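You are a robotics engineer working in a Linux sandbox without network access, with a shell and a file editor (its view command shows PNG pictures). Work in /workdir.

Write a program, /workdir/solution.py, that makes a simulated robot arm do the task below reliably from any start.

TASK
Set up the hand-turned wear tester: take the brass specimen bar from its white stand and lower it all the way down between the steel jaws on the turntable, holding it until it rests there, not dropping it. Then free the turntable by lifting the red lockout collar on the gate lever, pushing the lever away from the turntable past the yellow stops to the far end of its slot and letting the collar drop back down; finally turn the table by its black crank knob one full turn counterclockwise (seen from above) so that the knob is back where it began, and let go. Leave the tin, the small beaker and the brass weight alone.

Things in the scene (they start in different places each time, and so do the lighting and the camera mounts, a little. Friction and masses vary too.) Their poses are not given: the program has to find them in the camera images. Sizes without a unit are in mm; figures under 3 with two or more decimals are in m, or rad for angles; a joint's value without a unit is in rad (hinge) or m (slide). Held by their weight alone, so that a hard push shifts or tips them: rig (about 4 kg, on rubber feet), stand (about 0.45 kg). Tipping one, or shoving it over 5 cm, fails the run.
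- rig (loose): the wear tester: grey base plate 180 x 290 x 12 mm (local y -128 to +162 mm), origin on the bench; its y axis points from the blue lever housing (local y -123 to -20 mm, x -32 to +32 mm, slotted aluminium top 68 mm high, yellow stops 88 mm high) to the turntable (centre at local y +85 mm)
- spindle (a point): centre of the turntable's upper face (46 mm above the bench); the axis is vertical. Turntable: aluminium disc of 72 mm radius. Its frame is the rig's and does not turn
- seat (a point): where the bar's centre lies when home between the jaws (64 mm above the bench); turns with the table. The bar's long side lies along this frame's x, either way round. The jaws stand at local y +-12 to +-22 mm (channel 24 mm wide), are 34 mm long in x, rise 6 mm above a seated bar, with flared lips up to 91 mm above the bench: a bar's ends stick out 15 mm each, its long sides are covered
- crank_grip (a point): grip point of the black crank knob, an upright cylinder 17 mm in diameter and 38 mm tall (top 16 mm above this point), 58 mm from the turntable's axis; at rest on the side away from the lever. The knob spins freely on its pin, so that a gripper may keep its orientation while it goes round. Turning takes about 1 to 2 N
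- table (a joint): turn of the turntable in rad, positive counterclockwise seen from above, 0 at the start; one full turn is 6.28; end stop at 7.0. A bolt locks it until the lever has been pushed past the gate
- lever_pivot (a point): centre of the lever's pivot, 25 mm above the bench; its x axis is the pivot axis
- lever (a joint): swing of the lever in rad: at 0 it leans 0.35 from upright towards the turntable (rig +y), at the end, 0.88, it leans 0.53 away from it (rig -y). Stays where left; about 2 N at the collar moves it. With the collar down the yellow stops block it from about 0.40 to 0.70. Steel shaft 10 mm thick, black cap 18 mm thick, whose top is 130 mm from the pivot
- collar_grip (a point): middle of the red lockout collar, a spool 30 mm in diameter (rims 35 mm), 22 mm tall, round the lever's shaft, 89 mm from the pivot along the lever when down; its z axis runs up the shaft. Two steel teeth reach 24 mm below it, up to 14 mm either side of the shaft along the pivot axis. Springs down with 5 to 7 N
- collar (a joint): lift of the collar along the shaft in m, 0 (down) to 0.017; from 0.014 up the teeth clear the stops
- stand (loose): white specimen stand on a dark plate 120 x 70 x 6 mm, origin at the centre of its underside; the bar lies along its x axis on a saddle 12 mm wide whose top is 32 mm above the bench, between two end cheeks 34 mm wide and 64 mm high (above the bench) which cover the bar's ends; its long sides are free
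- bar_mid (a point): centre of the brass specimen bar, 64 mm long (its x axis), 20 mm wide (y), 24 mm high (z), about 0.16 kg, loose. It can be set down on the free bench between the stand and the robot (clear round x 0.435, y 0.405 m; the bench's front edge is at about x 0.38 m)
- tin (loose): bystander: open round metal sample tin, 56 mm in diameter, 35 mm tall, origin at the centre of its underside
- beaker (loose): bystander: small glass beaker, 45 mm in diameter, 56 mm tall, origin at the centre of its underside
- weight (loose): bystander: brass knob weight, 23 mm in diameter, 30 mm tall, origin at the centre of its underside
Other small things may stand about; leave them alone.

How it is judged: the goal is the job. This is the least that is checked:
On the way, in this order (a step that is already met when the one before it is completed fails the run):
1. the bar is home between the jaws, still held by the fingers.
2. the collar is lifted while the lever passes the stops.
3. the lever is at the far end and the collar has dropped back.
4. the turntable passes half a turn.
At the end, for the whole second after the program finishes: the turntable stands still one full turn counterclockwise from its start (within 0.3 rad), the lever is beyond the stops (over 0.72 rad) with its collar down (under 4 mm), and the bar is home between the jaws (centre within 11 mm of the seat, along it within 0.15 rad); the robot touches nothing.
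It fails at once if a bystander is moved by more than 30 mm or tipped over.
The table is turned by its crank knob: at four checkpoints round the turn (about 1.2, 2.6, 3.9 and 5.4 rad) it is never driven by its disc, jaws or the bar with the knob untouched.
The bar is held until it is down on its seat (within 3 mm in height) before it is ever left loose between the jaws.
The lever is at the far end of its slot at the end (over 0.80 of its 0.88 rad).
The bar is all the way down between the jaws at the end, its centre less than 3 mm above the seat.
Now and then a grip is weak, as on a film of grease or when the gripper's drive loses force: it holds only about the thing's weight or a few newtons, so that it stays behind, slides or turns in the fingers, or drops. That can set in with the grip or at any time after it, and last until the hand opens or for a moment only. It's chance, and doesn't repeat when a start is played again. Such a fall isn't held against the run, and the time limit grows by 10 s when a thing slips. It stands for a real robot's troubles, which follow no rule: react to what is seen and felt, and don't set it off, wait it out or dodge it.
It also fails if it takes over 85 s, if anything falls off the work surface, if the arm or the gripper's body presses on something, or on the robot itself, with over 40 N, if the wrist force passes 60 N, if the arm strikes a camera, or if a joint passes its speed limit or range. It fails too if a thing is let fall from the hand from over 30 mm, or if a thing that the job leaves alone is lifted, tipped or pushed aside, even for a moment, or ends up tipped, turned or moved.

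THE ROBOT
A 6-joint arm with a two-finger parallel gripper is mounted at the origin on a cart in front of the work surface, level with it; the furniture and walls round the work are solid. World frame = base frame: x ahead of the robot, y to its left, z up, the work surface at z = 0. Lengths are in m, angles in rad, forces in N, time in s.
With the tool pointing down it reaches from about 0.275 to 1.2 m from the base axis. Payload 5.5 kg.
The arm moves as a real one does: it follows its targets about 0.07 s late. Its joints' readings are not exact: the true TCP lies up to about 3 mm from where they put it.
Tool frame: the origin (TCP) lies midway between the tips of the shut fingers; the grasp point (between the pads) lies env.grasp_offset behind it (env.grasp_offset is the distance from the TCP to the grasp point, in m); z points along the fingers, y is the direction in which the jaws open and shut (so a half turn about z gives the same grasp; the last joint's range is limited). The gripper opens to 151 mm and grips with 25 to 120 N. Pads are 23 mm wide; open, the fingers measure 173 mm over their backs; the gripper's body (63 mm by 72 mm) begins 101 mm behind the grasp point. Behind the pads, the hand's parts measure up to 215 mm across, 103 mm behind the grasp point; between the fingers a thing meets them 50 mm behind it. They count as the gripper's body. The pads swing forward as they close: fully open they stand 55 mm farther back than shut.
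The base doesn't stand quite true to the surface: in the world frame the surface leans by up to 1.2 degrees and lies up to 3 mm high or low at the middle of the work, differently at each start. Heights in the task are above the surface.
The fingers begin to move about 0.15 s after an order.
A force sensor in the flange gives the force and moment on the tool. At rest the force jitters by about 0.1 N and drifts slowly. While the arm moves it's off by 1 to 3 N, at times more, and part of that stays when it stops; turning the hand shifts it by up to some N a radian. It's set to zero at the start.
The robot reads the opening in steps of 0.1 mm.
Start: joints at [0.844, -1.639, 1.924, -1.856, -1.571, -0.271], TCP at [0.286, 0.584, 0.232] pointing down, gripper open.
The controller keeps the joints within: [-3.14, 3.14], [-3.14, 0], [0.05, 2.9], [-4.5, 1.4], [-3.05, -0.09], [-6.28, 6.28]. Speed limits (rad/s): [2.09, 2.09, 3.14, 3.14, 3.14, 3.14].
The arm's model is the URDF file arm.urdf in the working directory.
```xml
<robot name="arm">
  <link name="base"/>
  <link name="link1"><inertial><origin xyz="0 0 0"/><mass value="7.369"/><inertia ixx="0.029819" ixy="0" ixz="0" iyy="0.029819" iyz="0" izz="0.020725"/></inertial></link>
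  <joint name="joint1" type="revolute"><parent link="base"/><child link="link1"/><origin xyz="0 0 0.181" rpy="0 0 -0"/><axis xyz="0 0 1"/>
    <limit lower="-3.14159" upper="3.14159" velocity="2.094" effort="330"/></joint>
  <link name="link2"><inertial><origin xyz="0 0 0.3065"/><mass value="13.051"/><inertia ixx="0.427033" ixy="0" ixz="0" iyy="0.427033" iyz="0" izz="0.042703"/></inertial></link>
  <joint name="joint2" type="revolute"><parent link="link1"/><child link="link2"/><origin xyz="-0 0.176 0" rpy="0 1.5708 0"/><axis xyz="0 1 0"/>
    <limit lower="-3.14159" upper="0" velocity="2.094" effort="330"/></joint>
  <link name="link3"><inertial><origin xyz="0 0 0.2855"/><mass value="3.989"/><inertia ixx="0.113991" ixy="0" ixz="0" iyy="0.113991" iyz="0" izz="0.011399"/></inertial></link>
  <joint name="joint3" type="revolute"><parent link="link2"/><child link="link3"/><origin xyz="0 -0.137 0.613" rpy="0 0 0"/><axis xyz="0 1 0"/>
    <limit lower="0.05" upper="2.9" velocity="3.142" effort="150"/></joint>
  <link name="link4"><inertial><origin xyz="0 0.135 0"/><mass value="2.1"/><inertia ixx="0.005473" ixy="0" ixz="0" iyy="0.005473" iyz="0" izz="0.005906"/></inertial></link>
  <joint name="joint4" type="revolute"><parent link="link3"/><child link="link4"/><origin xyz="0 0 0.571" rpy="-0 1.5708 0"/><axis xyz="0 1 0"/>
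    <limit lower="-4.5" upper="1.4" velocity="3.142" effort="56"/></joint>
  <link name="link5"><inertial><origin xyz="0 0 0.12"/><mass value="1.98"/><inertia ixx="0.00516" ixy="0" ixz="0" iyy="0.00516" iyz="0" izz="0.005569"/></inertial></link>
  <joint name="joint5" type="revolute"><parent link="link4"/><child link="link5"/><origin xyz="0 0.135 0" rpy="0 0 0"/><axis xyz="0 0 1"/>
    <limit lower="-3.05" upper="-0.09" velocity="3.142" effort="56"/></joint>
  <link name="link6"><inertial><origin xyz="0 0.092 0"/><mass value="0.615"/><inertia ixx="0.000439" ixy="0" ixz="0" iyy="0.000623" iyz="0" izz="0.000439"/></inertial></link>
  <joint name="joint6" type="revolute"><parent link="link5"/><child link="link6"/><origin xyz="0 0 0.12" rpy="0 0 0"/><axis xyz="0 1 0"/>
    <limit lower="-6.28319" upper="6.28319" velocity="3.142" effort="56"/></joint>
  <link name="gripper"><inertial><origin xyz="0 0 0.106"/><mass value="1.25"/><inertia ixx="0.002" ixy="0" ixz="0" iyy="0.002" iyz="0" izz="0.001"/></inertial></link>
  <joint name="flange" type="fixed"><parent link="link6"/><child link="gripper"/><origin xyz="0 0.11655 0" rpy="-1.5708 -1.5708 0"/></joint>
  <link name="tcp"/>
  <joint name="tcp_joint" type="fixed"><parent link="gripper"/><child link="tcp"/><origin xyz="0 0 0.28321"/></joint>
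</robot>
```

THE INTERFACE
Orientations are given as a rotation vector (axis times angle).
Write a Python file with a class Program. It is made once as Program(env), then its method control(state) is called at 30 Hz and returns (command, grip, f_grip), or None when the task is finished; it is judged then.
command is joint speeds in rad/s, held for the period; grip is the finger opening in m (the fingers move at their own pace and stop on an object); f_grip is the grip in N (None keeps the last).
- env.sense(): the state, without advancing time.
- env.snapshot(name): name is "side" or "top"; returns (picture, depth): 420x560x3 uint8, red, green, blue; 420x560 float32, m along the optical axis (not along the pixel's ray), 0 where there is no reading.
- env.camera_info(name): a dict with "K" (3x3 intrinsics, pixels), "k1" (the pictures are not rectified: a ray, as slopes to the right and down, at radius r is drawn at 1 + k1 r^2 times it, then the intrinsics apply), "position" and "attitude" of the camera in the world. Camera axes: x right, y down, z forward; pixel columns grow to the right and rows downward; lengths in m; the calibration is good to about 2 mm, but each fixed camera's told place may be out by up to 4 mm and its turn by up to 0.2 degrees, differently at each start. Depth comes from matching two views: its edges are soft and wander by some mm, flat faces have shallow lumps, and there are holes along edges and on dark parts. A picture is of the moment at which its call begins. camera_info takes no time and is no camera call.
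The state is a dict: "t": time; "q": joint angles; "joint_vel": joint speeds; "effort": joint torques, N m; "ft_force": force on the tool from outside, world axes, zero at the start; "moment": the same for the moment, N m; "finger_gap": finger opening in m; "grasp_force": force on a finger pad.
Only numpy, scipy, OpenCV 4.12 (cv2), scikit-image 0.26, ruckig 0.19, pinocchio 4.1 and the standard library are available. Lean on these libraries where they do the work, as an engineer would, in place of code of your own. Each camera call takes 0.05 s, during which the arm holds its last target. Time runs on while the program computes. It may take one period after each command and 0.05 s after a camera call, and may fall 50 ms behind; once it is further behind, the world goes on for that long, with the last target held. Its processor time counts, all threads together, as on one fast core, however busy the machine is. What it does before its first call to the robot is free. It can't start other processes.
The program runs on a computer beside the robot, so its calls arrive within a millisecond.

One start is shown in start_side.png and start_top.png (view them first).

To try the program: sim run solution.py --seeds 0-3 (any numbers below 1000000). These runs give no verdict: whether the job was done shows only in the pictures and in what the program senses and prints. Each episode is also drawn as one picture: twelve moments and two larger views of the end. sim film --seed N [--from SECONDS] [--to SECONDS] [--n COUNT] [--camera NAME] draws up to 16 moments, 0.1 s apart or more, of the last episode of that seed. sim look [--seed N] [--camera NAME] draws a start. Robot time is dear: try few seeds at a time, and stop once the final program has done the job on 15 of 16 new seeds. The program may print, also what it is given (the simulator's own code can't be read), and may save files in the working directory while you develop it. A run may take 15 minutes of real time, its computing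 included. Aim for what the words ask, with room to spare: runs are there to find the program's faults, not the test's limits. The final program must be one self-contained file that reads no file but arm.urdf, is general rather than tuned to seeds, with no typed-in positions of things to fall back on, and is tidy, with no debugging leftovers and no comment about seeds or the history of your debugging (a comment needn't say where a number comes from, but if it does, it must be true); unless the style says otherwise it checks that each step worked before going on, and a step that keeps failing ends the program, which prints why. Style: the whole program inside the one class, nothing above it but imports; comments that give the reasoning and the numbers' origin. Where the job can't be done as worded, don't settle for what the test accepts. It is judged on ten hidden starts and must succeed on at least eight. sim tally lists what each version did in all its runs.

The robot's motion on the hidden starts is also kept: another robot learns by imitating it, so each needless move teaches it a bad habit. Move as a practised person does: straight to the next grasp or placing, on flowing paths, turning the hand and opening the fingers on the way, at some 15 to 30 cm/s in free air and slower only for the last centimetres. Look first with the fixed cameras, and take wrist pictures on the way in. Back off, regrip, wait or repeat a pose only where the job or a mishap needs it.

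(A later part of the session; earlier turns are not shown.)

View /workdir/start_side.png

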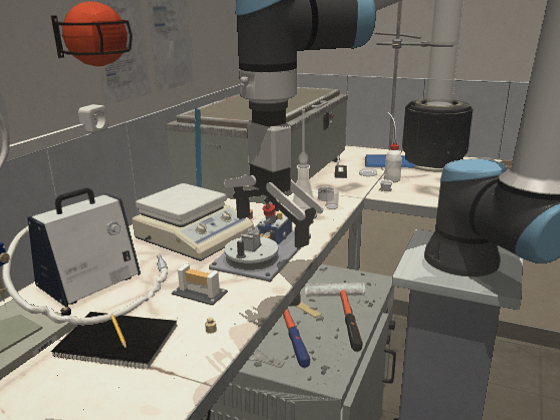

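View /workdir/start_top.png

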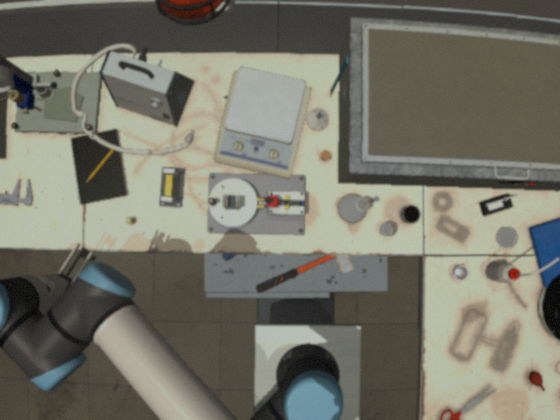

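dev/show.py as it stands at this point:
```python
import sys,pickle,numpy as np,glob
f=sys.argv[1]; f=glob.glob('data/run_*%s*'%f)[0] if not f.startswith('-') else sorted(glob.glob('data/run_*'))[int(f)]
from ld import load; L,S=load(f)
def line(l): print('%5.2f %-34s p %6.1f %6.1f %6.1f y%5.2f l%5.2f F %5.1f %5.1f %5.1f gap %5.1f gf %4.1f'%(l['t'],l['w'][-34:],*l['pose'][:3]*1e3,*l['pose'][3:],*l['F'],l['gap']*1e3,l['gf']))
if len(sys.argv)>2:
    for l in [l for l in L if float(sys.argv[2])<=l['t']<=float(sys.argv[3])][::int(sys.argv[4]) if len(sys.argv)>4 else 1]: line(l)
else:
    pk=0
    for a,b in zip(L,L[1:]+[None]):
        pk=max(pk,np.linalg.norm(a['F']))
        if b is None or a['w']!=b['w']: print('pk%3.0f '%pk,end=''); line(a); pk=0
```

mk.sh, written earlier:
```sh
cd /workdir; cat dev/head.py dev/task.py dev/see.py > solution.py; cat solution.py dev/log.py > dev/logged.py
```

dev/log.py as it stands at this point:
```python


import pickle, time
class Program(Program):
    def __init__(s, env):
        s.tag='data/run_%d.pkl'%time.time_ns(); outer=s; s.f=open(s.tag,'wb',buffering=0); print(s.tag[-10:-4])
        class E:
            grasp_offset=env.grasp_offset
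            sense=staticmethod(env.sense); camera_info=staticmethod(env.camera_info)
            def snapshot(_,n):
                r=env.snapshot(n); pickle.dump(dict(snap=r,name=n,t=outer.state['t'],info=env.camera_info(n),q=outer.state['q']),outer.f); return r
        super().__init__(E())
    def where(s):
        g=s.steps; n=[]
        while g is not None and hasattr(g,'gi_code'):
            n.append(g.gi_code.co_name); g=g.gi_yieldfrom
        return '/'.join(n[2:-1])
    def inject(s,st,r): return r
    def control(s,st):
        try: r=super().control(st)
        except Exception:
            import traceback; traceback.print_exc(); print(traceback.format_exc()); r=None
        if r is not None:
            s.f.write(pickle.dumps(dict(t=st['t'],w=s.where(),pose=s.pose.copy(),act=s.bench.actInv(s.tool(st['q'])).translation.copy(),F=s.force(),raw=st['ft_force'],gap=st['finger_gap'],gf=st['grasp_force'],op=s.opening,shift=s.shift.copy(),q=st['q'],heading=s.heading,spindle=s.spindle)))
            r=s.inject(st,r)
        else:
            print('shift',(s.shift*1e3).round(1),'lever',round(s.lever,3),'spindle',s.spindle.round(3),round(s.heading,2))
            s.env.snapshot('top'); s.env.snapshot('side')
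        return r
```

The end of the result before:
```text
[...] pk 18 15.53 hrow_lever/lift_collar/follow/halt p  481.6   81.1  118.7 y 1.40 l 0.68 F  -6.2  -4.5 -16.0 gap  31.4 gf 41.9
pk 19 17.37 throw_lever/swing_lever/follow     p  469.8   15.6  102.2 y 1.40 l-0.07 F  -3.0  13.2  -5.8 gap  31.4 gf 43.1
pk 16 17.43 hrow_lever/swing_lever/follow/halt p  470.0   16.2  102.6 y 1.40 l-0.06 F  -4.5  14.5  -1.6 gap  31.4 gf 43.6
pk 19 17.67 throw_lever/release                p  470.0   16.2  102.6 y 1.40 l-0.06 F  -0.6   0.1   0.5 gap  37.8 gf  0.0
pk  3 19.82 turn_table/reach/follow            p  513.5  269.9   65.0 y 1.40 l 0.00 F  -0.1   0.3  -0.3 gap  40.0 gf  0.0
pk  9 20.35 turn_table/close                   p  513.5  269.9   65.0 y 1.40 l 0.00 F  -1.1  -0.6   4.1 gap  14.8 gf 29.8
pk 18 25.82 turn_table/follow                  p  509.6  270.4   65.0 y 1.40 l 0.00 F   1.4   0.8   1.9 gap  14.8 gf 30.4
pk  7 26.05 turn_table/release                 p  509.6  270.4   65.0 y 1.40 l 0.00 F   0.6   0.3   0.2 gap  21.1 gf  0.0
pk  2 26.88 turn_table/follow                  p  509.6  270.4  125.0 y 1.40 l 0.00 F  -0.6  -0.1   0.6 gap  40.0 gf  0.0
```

```bash
cd /workdir; sed -i "s/raw=st\['ft_force'\],/raw=st['ft_force'],M=st['moment'],/" dev/log.py; sh dev/mk.sh; cat > dev/cal_tail.py <<'E'

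class Program(Program):
    def job(s):
        bar=s.survey(); tool=s.bench.actInv(s.tool(s.q))
        s.pose=np.r_[tool.translation,np.arctan2(tool.rotation[1,0],tool.rotation[0,0]),0]; s.home,s.velocity=s.pose.copy(),np.zeros(5)
        mm=lambda v:np.round(np.asarray(v)*1e3,1)
        def hold(n):
            for _ in range(n): yield from s.step(s.pose)
        def cal(tag):
            k=s.shift.copy(); s.calibrate(); print(tag,mm(s.shift)); s.shift=k
        bar,w=yield from s.bring_to_bench(bar); print('cap@stand',mm(s.shift),'w',mm(w))
        yield from s.follow(s.plan([(s.end_grip(bar[:3],bar[3]+np.pi/2),.04)]))
        yield from s.close(.064,40); cal('cap@spot')
        grip=s.nearest(s.end_grip(s.on_rig(0,0,s.SEAT),s.heading)); Y=np.r_[s.yawed(s.heading)[:,0],0,0]; U=s.UP
        top=grip+.067*U; l=s.pose.copy(); l[2]=top[2]
        yield from s.follow(s.plan([(l,.25),(top,.25)]),holding=.064); yield from hold(3); cal('cap@seat')
        inside=[]
        for o in LIST:
            p=grip+o*1e-3*Y
            yield from s.follow(s.plan([(np.r_[s.pose[:2],grip[2]+.043,s.pose[3:]],.1),(p+.043*U,.05)],.2),holding=.064); yield from hold(3); s.tare(); M0=s.state['moment'].copy()
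            hit=yield from s.follow(s.plan([(p+.024*U,.012)],.2),holding=.064,until=lambda:np.linalg.norm(s.force())>5)
            F=[];M=[]
            for i in range(4):
                F.append(s.force()); M.append(s.state['moment']-M0); yield from hold(1)
            F=np.mean(F,0);M=np.mean(M,0); R=s.yawed(s.heading)
            if hit: print(o,'h',mm(s.pose[2]-grip[2]),'F',(F@R).round(1),'M',(M@R).round(2))
            else: inside.append(o)
        p=grip+np.mean(inside)*1e-3*Y
        yield from s.follow(s.plan([(np.r_[s.pose[:2],grip[2]+.043,s.pose[3:]],.1),(p+.043*U,.05),(p+.015*U,.03)],.2),holding=.064); yield from hold(3); s.tare(); e=[]
        for sg in (1,-1):
            yield from s.follow(s.plan([(p+.015*U+sg*.006*Y,.004)],.2),holding=.064,until=lambda:s.force()@Y[:3]*sg<-3); e.append((s.pose-grip)@Y)
        print('inside',inside,'walls',mm(e),'TRUE shift along rig y',mm(s.shift@Y[:3]+np.mean(e)),'cap',mm(s.shift@Y[:3]))
        grip=grip+np.mean(e)*Y
        yield from s.press_home(grip,[(grip+.014*U,.03),(grip+.003*U,.025)]); print('seat dz',mm(s.pose[2]-grip[2]))
        g=s.on_collar(s.lever,0); r=s.pose+(g[2]-s.pose[2])*U
        yield from s.follow(s.plan([(r,.15),(g,.15)]),opening=.055); s.tare(); X=np.r_[s.yawed(s.heading)[:,1],0,0]
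        s.opening=.047; yield from hold(8); e=[]
        for sg in (1,-1):
            yield from s.follow(s.plan([(g+sg*.013*X,.008)],.2),holding=.03,until=lambda:s.force()@X[:3]*sg<-3); e.append((s.pose-g)@X)
        print('collar',mm(e),'TRUE shift along -rig x',mm(s.shift@X[:3]+np.mean(e)),'cap',mm(s.shift@X[:3]),'heading',round(s.heading,3))
        yield from s.follow(s.plan([(g,.02),(g+.07*U,.15),(np.r_[s.SPOT[:2],.17,g[3],0],.25)]))
        s.opening=.02; b=np.r_[s.SPOT+s.shift,g[3],0]; b[2]-=s.setback(.02)
        yield from s.follow(s.plan([(b+.009*U,.2)])); yield from hold(3); s.tare()
        yield from s.follow(s.plan([(b-.009*U,.006)],.2),holding=.01,until=lambda:s.force()[2]>3); print('bench dz',mm(s.pose[2]-b[2]))
E
(cat dev/logged.py; echo "LIST=[-9,-7,-5,-3,-1,1,3,5]"; cat dev/cal_tail.py) > dev/cal.py; sim run dev/cal.py --seeds 1-2
```

```text
seed 1: ran (10.14 s, 0.14 s of it while the program computed)
  peaks (forces smoothed over 0.04 s; joint_speed as a share of its limit): {'wrist_N': 8.23, 'joint_speed': 0.51}
  printed:
    370712
    cap@stand [ 2.8 -1.3  3.4] w 20.0
    cap@spot [ 2.8 -1.9  2. ]
    Stopped at 8.7 s: it slipped out of the fingers.
    shift [ 2.8 -1.3  3.4] lever 0.064 spindle [0.494 0.243 0.046] 1.42
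seed 2: ran (10.23 s, 0.13 s of it while the program computed)
  peaks (forces smoothed over 0.04 s; joint_speed as a share of its limit): {'wrist_N': 9.0, 'joint_speed': 0.51}
  printed:
    364600
    cap@stand [0.2 0.1 1.3] w 20.1
    cap@spot [ 0.2 -1.2  2.3]
    Stopped at 8.8 s: it slipped out of the fingers.
    shift [0.2 0.1 1.3] lever 0.102 spindle [0.505 0.212 0.046] 1.4
seed 1 drawn, picture: /workdir/pics/film_12_1.png
seed 2 drawn, picture: /workdir/pics/film_12_2.png
2 run
```

```bash
cd /workdir; python3 dev/show.py -1 8 9 2; python3 dev/show.py -2 8 9 2; python3 dev/show.py 264151 7.7 8.4;  python3 dev/show.py 264151 4.2 5.6 3; python3 dev/show.py 534402 44 44.7
```

```text
 8.03                                    p  427.8  403.7    2.6 y 1.42 l 0.00 F   0.3   0.1   0.7 gap  64.1 gf  0.4
 8.09                                    p  427.8  403.7    2.6 y 1.42 l 0.00 F   0.3   0.5   8.3 gap  62.6 gf 41.7
 8.16                                    p  427.8  403.7    2.7 y 1.42 l 0.00 F   0.6   0.5   5.3 gap  62.5 gf 43.1
 8.28                                    p  427.8  403.7    3.5 y 1.42 l 0.00 F   0.8   0.7   2.8 gap  62.5 gf 42.9
 8.34                                    p  427.8  403.7    6.8 y 1.42 l 0.00 F   0.7  -0.1  -1.8 gap  63.7 gf  8.8
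 8.41                                    p  427.8  403.7   14.0 y 1.42 l 0.00 F   0.7   0.5  -2.3 gap  63.8 gf  6.4
 8.47                                    p  427.8  403.7   25.6 y 1.42 l 0.00 F   0.7   0.4  -3.5 gap  63.8 gf  5.4
 8.54                                    p  427.8  403.7   40.4 y 1.42 l 0.00 F  -0.1   0.7  -2.7 gap  63.0 gf  0.0
 8.61 brake                              p  427.8  403.7   51.2 y 1.42 l 0.00 F  -0.1   1.1  -1.8 gap  47.0 gf  0.0
 8.68 brake                              p  427.8  403.7   55.8 y 1.42 l 0.00 F   0.0  -0.2   0.9 gap  30.2 gf  0.0
 8.02                                    p  435.1  385.1    0.6 y 1.40 l 0.00 F  -2.6   0.6   0.2 gap  67.7 gf  0.2
 8.08                                    p  435.1  385.1    0.6 y 1.40 l 0.00 F  -1.0   0.3   0.8 gap  64.1 gf  0.2
 8.15                                    p  435.1  385.1    0.6 y 1.40 l 0.00 F  -0.8  -0.3   9.3 gap  62.7 gf 41.5
 8.22                                    p  435.1  385.1    0.6 y 1.40 l 0.00 F  -0.9  -0.3   6.7 gap  62.6 gf 42.7
 8.33                                    p  435.1  385.1    1.5 y 1.40 l 0.00 F   0.2   0.4   3.1 gap  62.6 gf 42.5
 8.40                                    p  435.1  385.1    4.8 y 1.40 l 0.00 F  -0.1   0.1  -1.8 gap  63.6 gf 14.8
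 8.47                                    p  435.1  385.1   12.0 y 1.40 l 0.00 F   1.0  -0.3  -1.6 gap  63.9 gf  4.3
 8.53                                    p  435.1  385.1   23.5 y 1.40 l 0.00 F   0.6   0.5  -2.0 gap  63.9 gf  3.7
 8.60                                    p  435.1  385.1   38.4 y 1.40 l 0.00 F   0.9  -0.0  -2.5 gap  63.9 gf  1.4
 8.67 brake                              p  435.1  385.1   52.9 y 1.40 l 0.00 F   0.4   0.7  -1.2 gap  50.3 gf  0.0
 8.73 brake                              p  435.1  385.1   61.0 y 1.40 l 0.00 F   1.2  -0.3   0.2 gap  33.6 gf  0.0
 8.80 brake                              p  435.1  385.1   62.7 y 1.40 l 0.00 F   0.4  -0.5   3.5 gap  16.5 gf  0.0
 7.71 load_bar/close                     p  426.9  368.6    1.4 y 1.60 l 0.00 F  -1.0   0.3   9.7 gap  63.2 gf 23.1
 7.74 load_bar/close                     p  426.9  368.6    1.4 y 1.60 l 0.00 F  -0.3   0.3   9.0 gap  62.7 gf 41.5
 7.78 load_bar/close                     p  426.9  368.6    1.4 y 1.60 l 0.00 F  -0.6   0.1   5.4 gap  62.6 gf 42.5
 7.81 load_bar/press_home/follow         p  426.9  368.6    1.4 y 1.60 l 0.00 F  -0.8   0.4   6.7 gap  62.6 gf 42.7
 7.84 load_bar/press_home/follow         p  426.9  368.6    1.6 y 1.60 l 0.00 F  -0.5   0.6   6.4 gap  62.6 gf 42.7
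 7.88 load_bar/press_home/follow         p  427.0  368.4    2.0 y 1.60 l 0.00 F   0.2   0.9   5.0 gap  62.6 gf 42.6
 7.91 load_bar/press_home/follow         p  427.1  368.2    2.7 y 1.60 l 0.00 F   0.5   0.8   1.1 gap  62.6 gf 42.4
 7.94 load_bar/press_home/follow         p  427.2  367.7    4.3 y 1.60 l 0.00 F  -0.2   0.6  -1.9 gap  62.6 gf 42.3
 7.97 load_bar/press_home/follow         p  427.5  366.9    6.7 y 1.60 l 0.00 F  -0.2   1.1  -2.2 gap  63.6 gf 14.8
 8.01 load_bar/press_home/follow         p  427.9  365.7   10.0 y 1.60 l 0.00 F  -0.1   1.1  -1.7 gap  63.8 gf  7.9
 8.04 load_bar/press_home/follow         p  428.3  364.3   14.5 y 1.60 l 0.00 F  -0.3   1.3  -1.7 gap  63.8 gf  6.6
 8.07 load_bar/press_home/follow         p  428.9  362.5   19.9 y 1.60 l 0.00 F   0.0   1.0  -2.1 gap  63.8 gf  6.1
 8.11 load_bar/press_home/follow         p  429.6  360.4   26.1 y 1.60 l 0.00 F  -0.2   0.8  -1.5 gap  63.8 gf  5.4
 8.14 load_bar/press_home/follow         p  430.3  358.0   33.1 y 1.60 l 0.00 F  -0.6   1.1  -2.4 gap  63.8 gf  4.2
 8.18 load_bar/press_home/follow         p  431.2  355.6   40.6 y 1.60 l 0.00 F   0.7   0.1  -1.6 gap  63.1 gf  0.0
 8.21 load_bar/press_home/follow/brake   p  431.8  353.6   46.5 y 1.60 l 0.00 F  -1.1   0.4  -2.1 gap  55.3 gf  0.0
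 8.24 load_bar/press_home/follow/brake   p  432.3  352.1   51.0 y 1.60 l 0.00 F  -0.4   0.2  -0.2 gap  47.1 gf  0.0
 8.28 load_bar/press_home/follow/brake   p  432.6  351.1   54.0 y 1.60 l 0.00 F  -0.8   0.7   1.8 gap  38.7 gf  0.0
 8.31 load_bar/press_home/follow/brake   p  432.8  350.6   55.5 y 1.60 l 0.00 F   0.0  -0.6   2.9 gap  30.3 gf  0.0
 8.34 load_bar/press_home/follow/brake   p  432.8  350.6   55.5 y 1.60 l 0.00 F   0.2  -1.1   2.8 gap  21.7 gf  0.0
 8.38 look_for_bar/let_go/release        p  432.8  350.6   55.5 y 1.60 l 0.00 F   0.4  -0.8   2.6 gap  13.2 gf  0.0
 4.21 bar/bring_to_bench/set_down/follow p  436.9  372.8   85.1 y 0.01 l 0.00 F   0.0   0.0   0.0 gap  18.1 gf 31.3
 4.31 bar/bring_to_bench/set_down/follow p  427.9  369.4   75.9 y 0.03 l 0.00 F   0.0   0.0   0.0 gap  18.1 gf 31.3
 4.41 bar/bring_to_bench/set_down/follow p  425.8  368.6   62.2 y 0.03 l 0.00 F   0.0   0.0   0.0 gap  18.1 gf 31.3
 4.51 bar/bring_to_bench/set_down/follow p  425.8  368.6   47.4 y 0.03 l 0.00 F   0.0   0.0   0.0 gap  18.1 gf 31.3
 4.61 bar/bring_to_bench/set_down/follow p  425.8  368.6   34.5 y 0.03 l 0.00 F   0.0   0.0   0.0 gap  18.1 gf 31.3
 4.71 bar/bring_to_bench/set_down/follow p  425.8  368.6   26.0 y 0.03 l 0.00 F   0.6   0.4  -0.1 gap  18.1 gf 31.3
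 4.81 bar/bring_to_bench/set_down/follow p  425.8  368.6   21.6 y 0.03 l 0.00 F   0.2   0.4  -0.2 gap  18.1 gf 31.3
 4.91 bar/bring_to_bench/set_down/follow p  425.8  368.6   19.0 y 0.03 l 0.00 F  -0.3   0.5   0.1 gap  18.1 gf 31.3
 5.01 bar/bring_to_bench/set_down/follow p  425.8  368.6   16.5 y 0.03 l 0.00 F   0.0  -0.3   0.5 gap  18.1 gf 31.3
 5.11 bar/bring_to_bench/set_down/follow p  425.8  368.6   14.0 y 0.03 l 0.00 F   0.5  -0.8   0.8 gap  18.1 gf 31.3
 5.21 bar/bring_to_bench/set_down/follow p  425.8  368.6   11.8 y 0.03 l 0.00 F  -0.0  -0.2   0.3 gap  18.1 gf 31.3
 5.31 bar/bring_to_bench/set_down/follow p  425.8  368.6   10.2 y 0.03 l 0.00 F   0.5   0.0   0.4 gap  18.1 gf 31.3
 5.41 bar/bring_to_bench/set_down/follow p  425.8  368.6    9.2 y 0.03 l 0.00 F   0.4  -0.2   0.5 gap  18.1 gf 31.3
 5.51 bar/bring_to_bench/set_down/follow p  425.8  368.6    8.3 y 0.03 l 0.00 F   0.4  -0.4   0.5 gap  18.1 gf 31.3
44.02 load_bar/bring_to_bench/close      p  429.6  406.1    9.7 y-0.14 l 0.00 F   0.3   0.1   3.0 gap  18.4 gf 24.8
44.06 load_bar/bring_to_bench/close      p  429.6  406.1    9.7 y-0.14 l 0.00 F  -0.2  -0.2   3.0 gap  18.4 gf 25.1
44.09 bar/bring_to_bench/set_down/follow p  429.6  406.1    9.7 y-0.14 l 0.00 F  -0.3   0.0   3.6 gap  18.4 gf 25.2
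44.17 bar/bring_to_bench/set_down/follow p  429.6  406.1    9.9 y-0.14 l 0.00 F   0.0   0.4   2.5 gap  18.4 gf 25.1
44.21 bar/bring_to_bench/set_down/follow p  429.6  406.1   10.2 y-0.14 l 0.00 F   0.2   0.5   1.8 gap  18.4 gf 25.0
44.24 bar/bring_to_bench/set_down/follow p  429.6  406.1   11.0 y-0.14 l 0.00 F  -0.3  -0.2  -0.7 gap  19.5 gf  8.5
44.27 bar/bring_to_bench/set_down/follow p  429.6  406.1   12.2 y-0.14 l 0.00 F  -0.3   0.0  -1.5 gap  19.5 gf  8.4
44.31 bar/bring_to_bench/set_down/follow p  429.6  406.1   14.0 y-0.14 l 0.00 F  -0.1   0.2  -1.7 gap  19.6 gf  6.5
44.34 bar/bring_to_bench/set_down/follow p  429.5  406.0   16.3 y-0.14 l 0.00 F  -0.1   0.0  -1.6 gap  19.6 gf  6.4
44.38 bar/bring_to_bench/set_down/follow p  429.5  405.9   18.8 y-0.14 l 0.00 F  -0.7   0.6  -1.8 gap  19.6 gf  6.2
44.41 bar/bring_to_bench/set_down/follow p  429.3  405.7   21.4 y-0.14 l 0.00 F  -0.7   0.2  -1.8 gap  19.6 gf  5.9
44.44 bar/bring_to_bench/set_down/follow p  429.1  405.4   23.8 y-0.15 l 0.00 F   0.1  -0.0  -1.3 gap  19.6 gf  5.5
44.48 bar/bring_to_bench/set_down/follow p  428.9  405.0   25.7 y-0.15 l 0.00 F  -0.1   0.2  -1.0 gap  19.6 gf  5.1
44.51 bar/bring_to_bench/set_down/follow p  428.7  404.6   26.9 y-0.15 l 0.00 F   0.0   0.7  -0.8 gap  19.6 gf  4.5
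44.54 bar/bring_to_bench/set_down/follow p  428.4  404.3   27.5 y-0.15 l 0.00 F  -0.1  -0.2  -0.1 gap  19.6 gf  3.2
44.58 bar/bring_to_bench/set_down/follow p  428.2  403.9   27.4 y-0.15 l 0.00 F  -0.0  -0.5  -0.1 gap  13.8 gf  0.0
44.61 ing_to_bench/set_down/follow/brake p  428.0  403.6   27.3 y-0.15 l 0.00 F  -0.2   0.0   0.3 gap   5.2 gf  0.0
44.64 ing_to_bench/set_down/follow/brake p  427.9  403.4   27.3 y-0.15 l 0.00 F   0.0   0.2  -0.1 gap   0.5 gf  0.0
44.67 ing_to_bench/set_down/follow/brake p  427.8  403.3   27.2 y-0.15 l 0.00 F  -0.1  -0.1  -0.9 gap   0.0 gf  0.0
```

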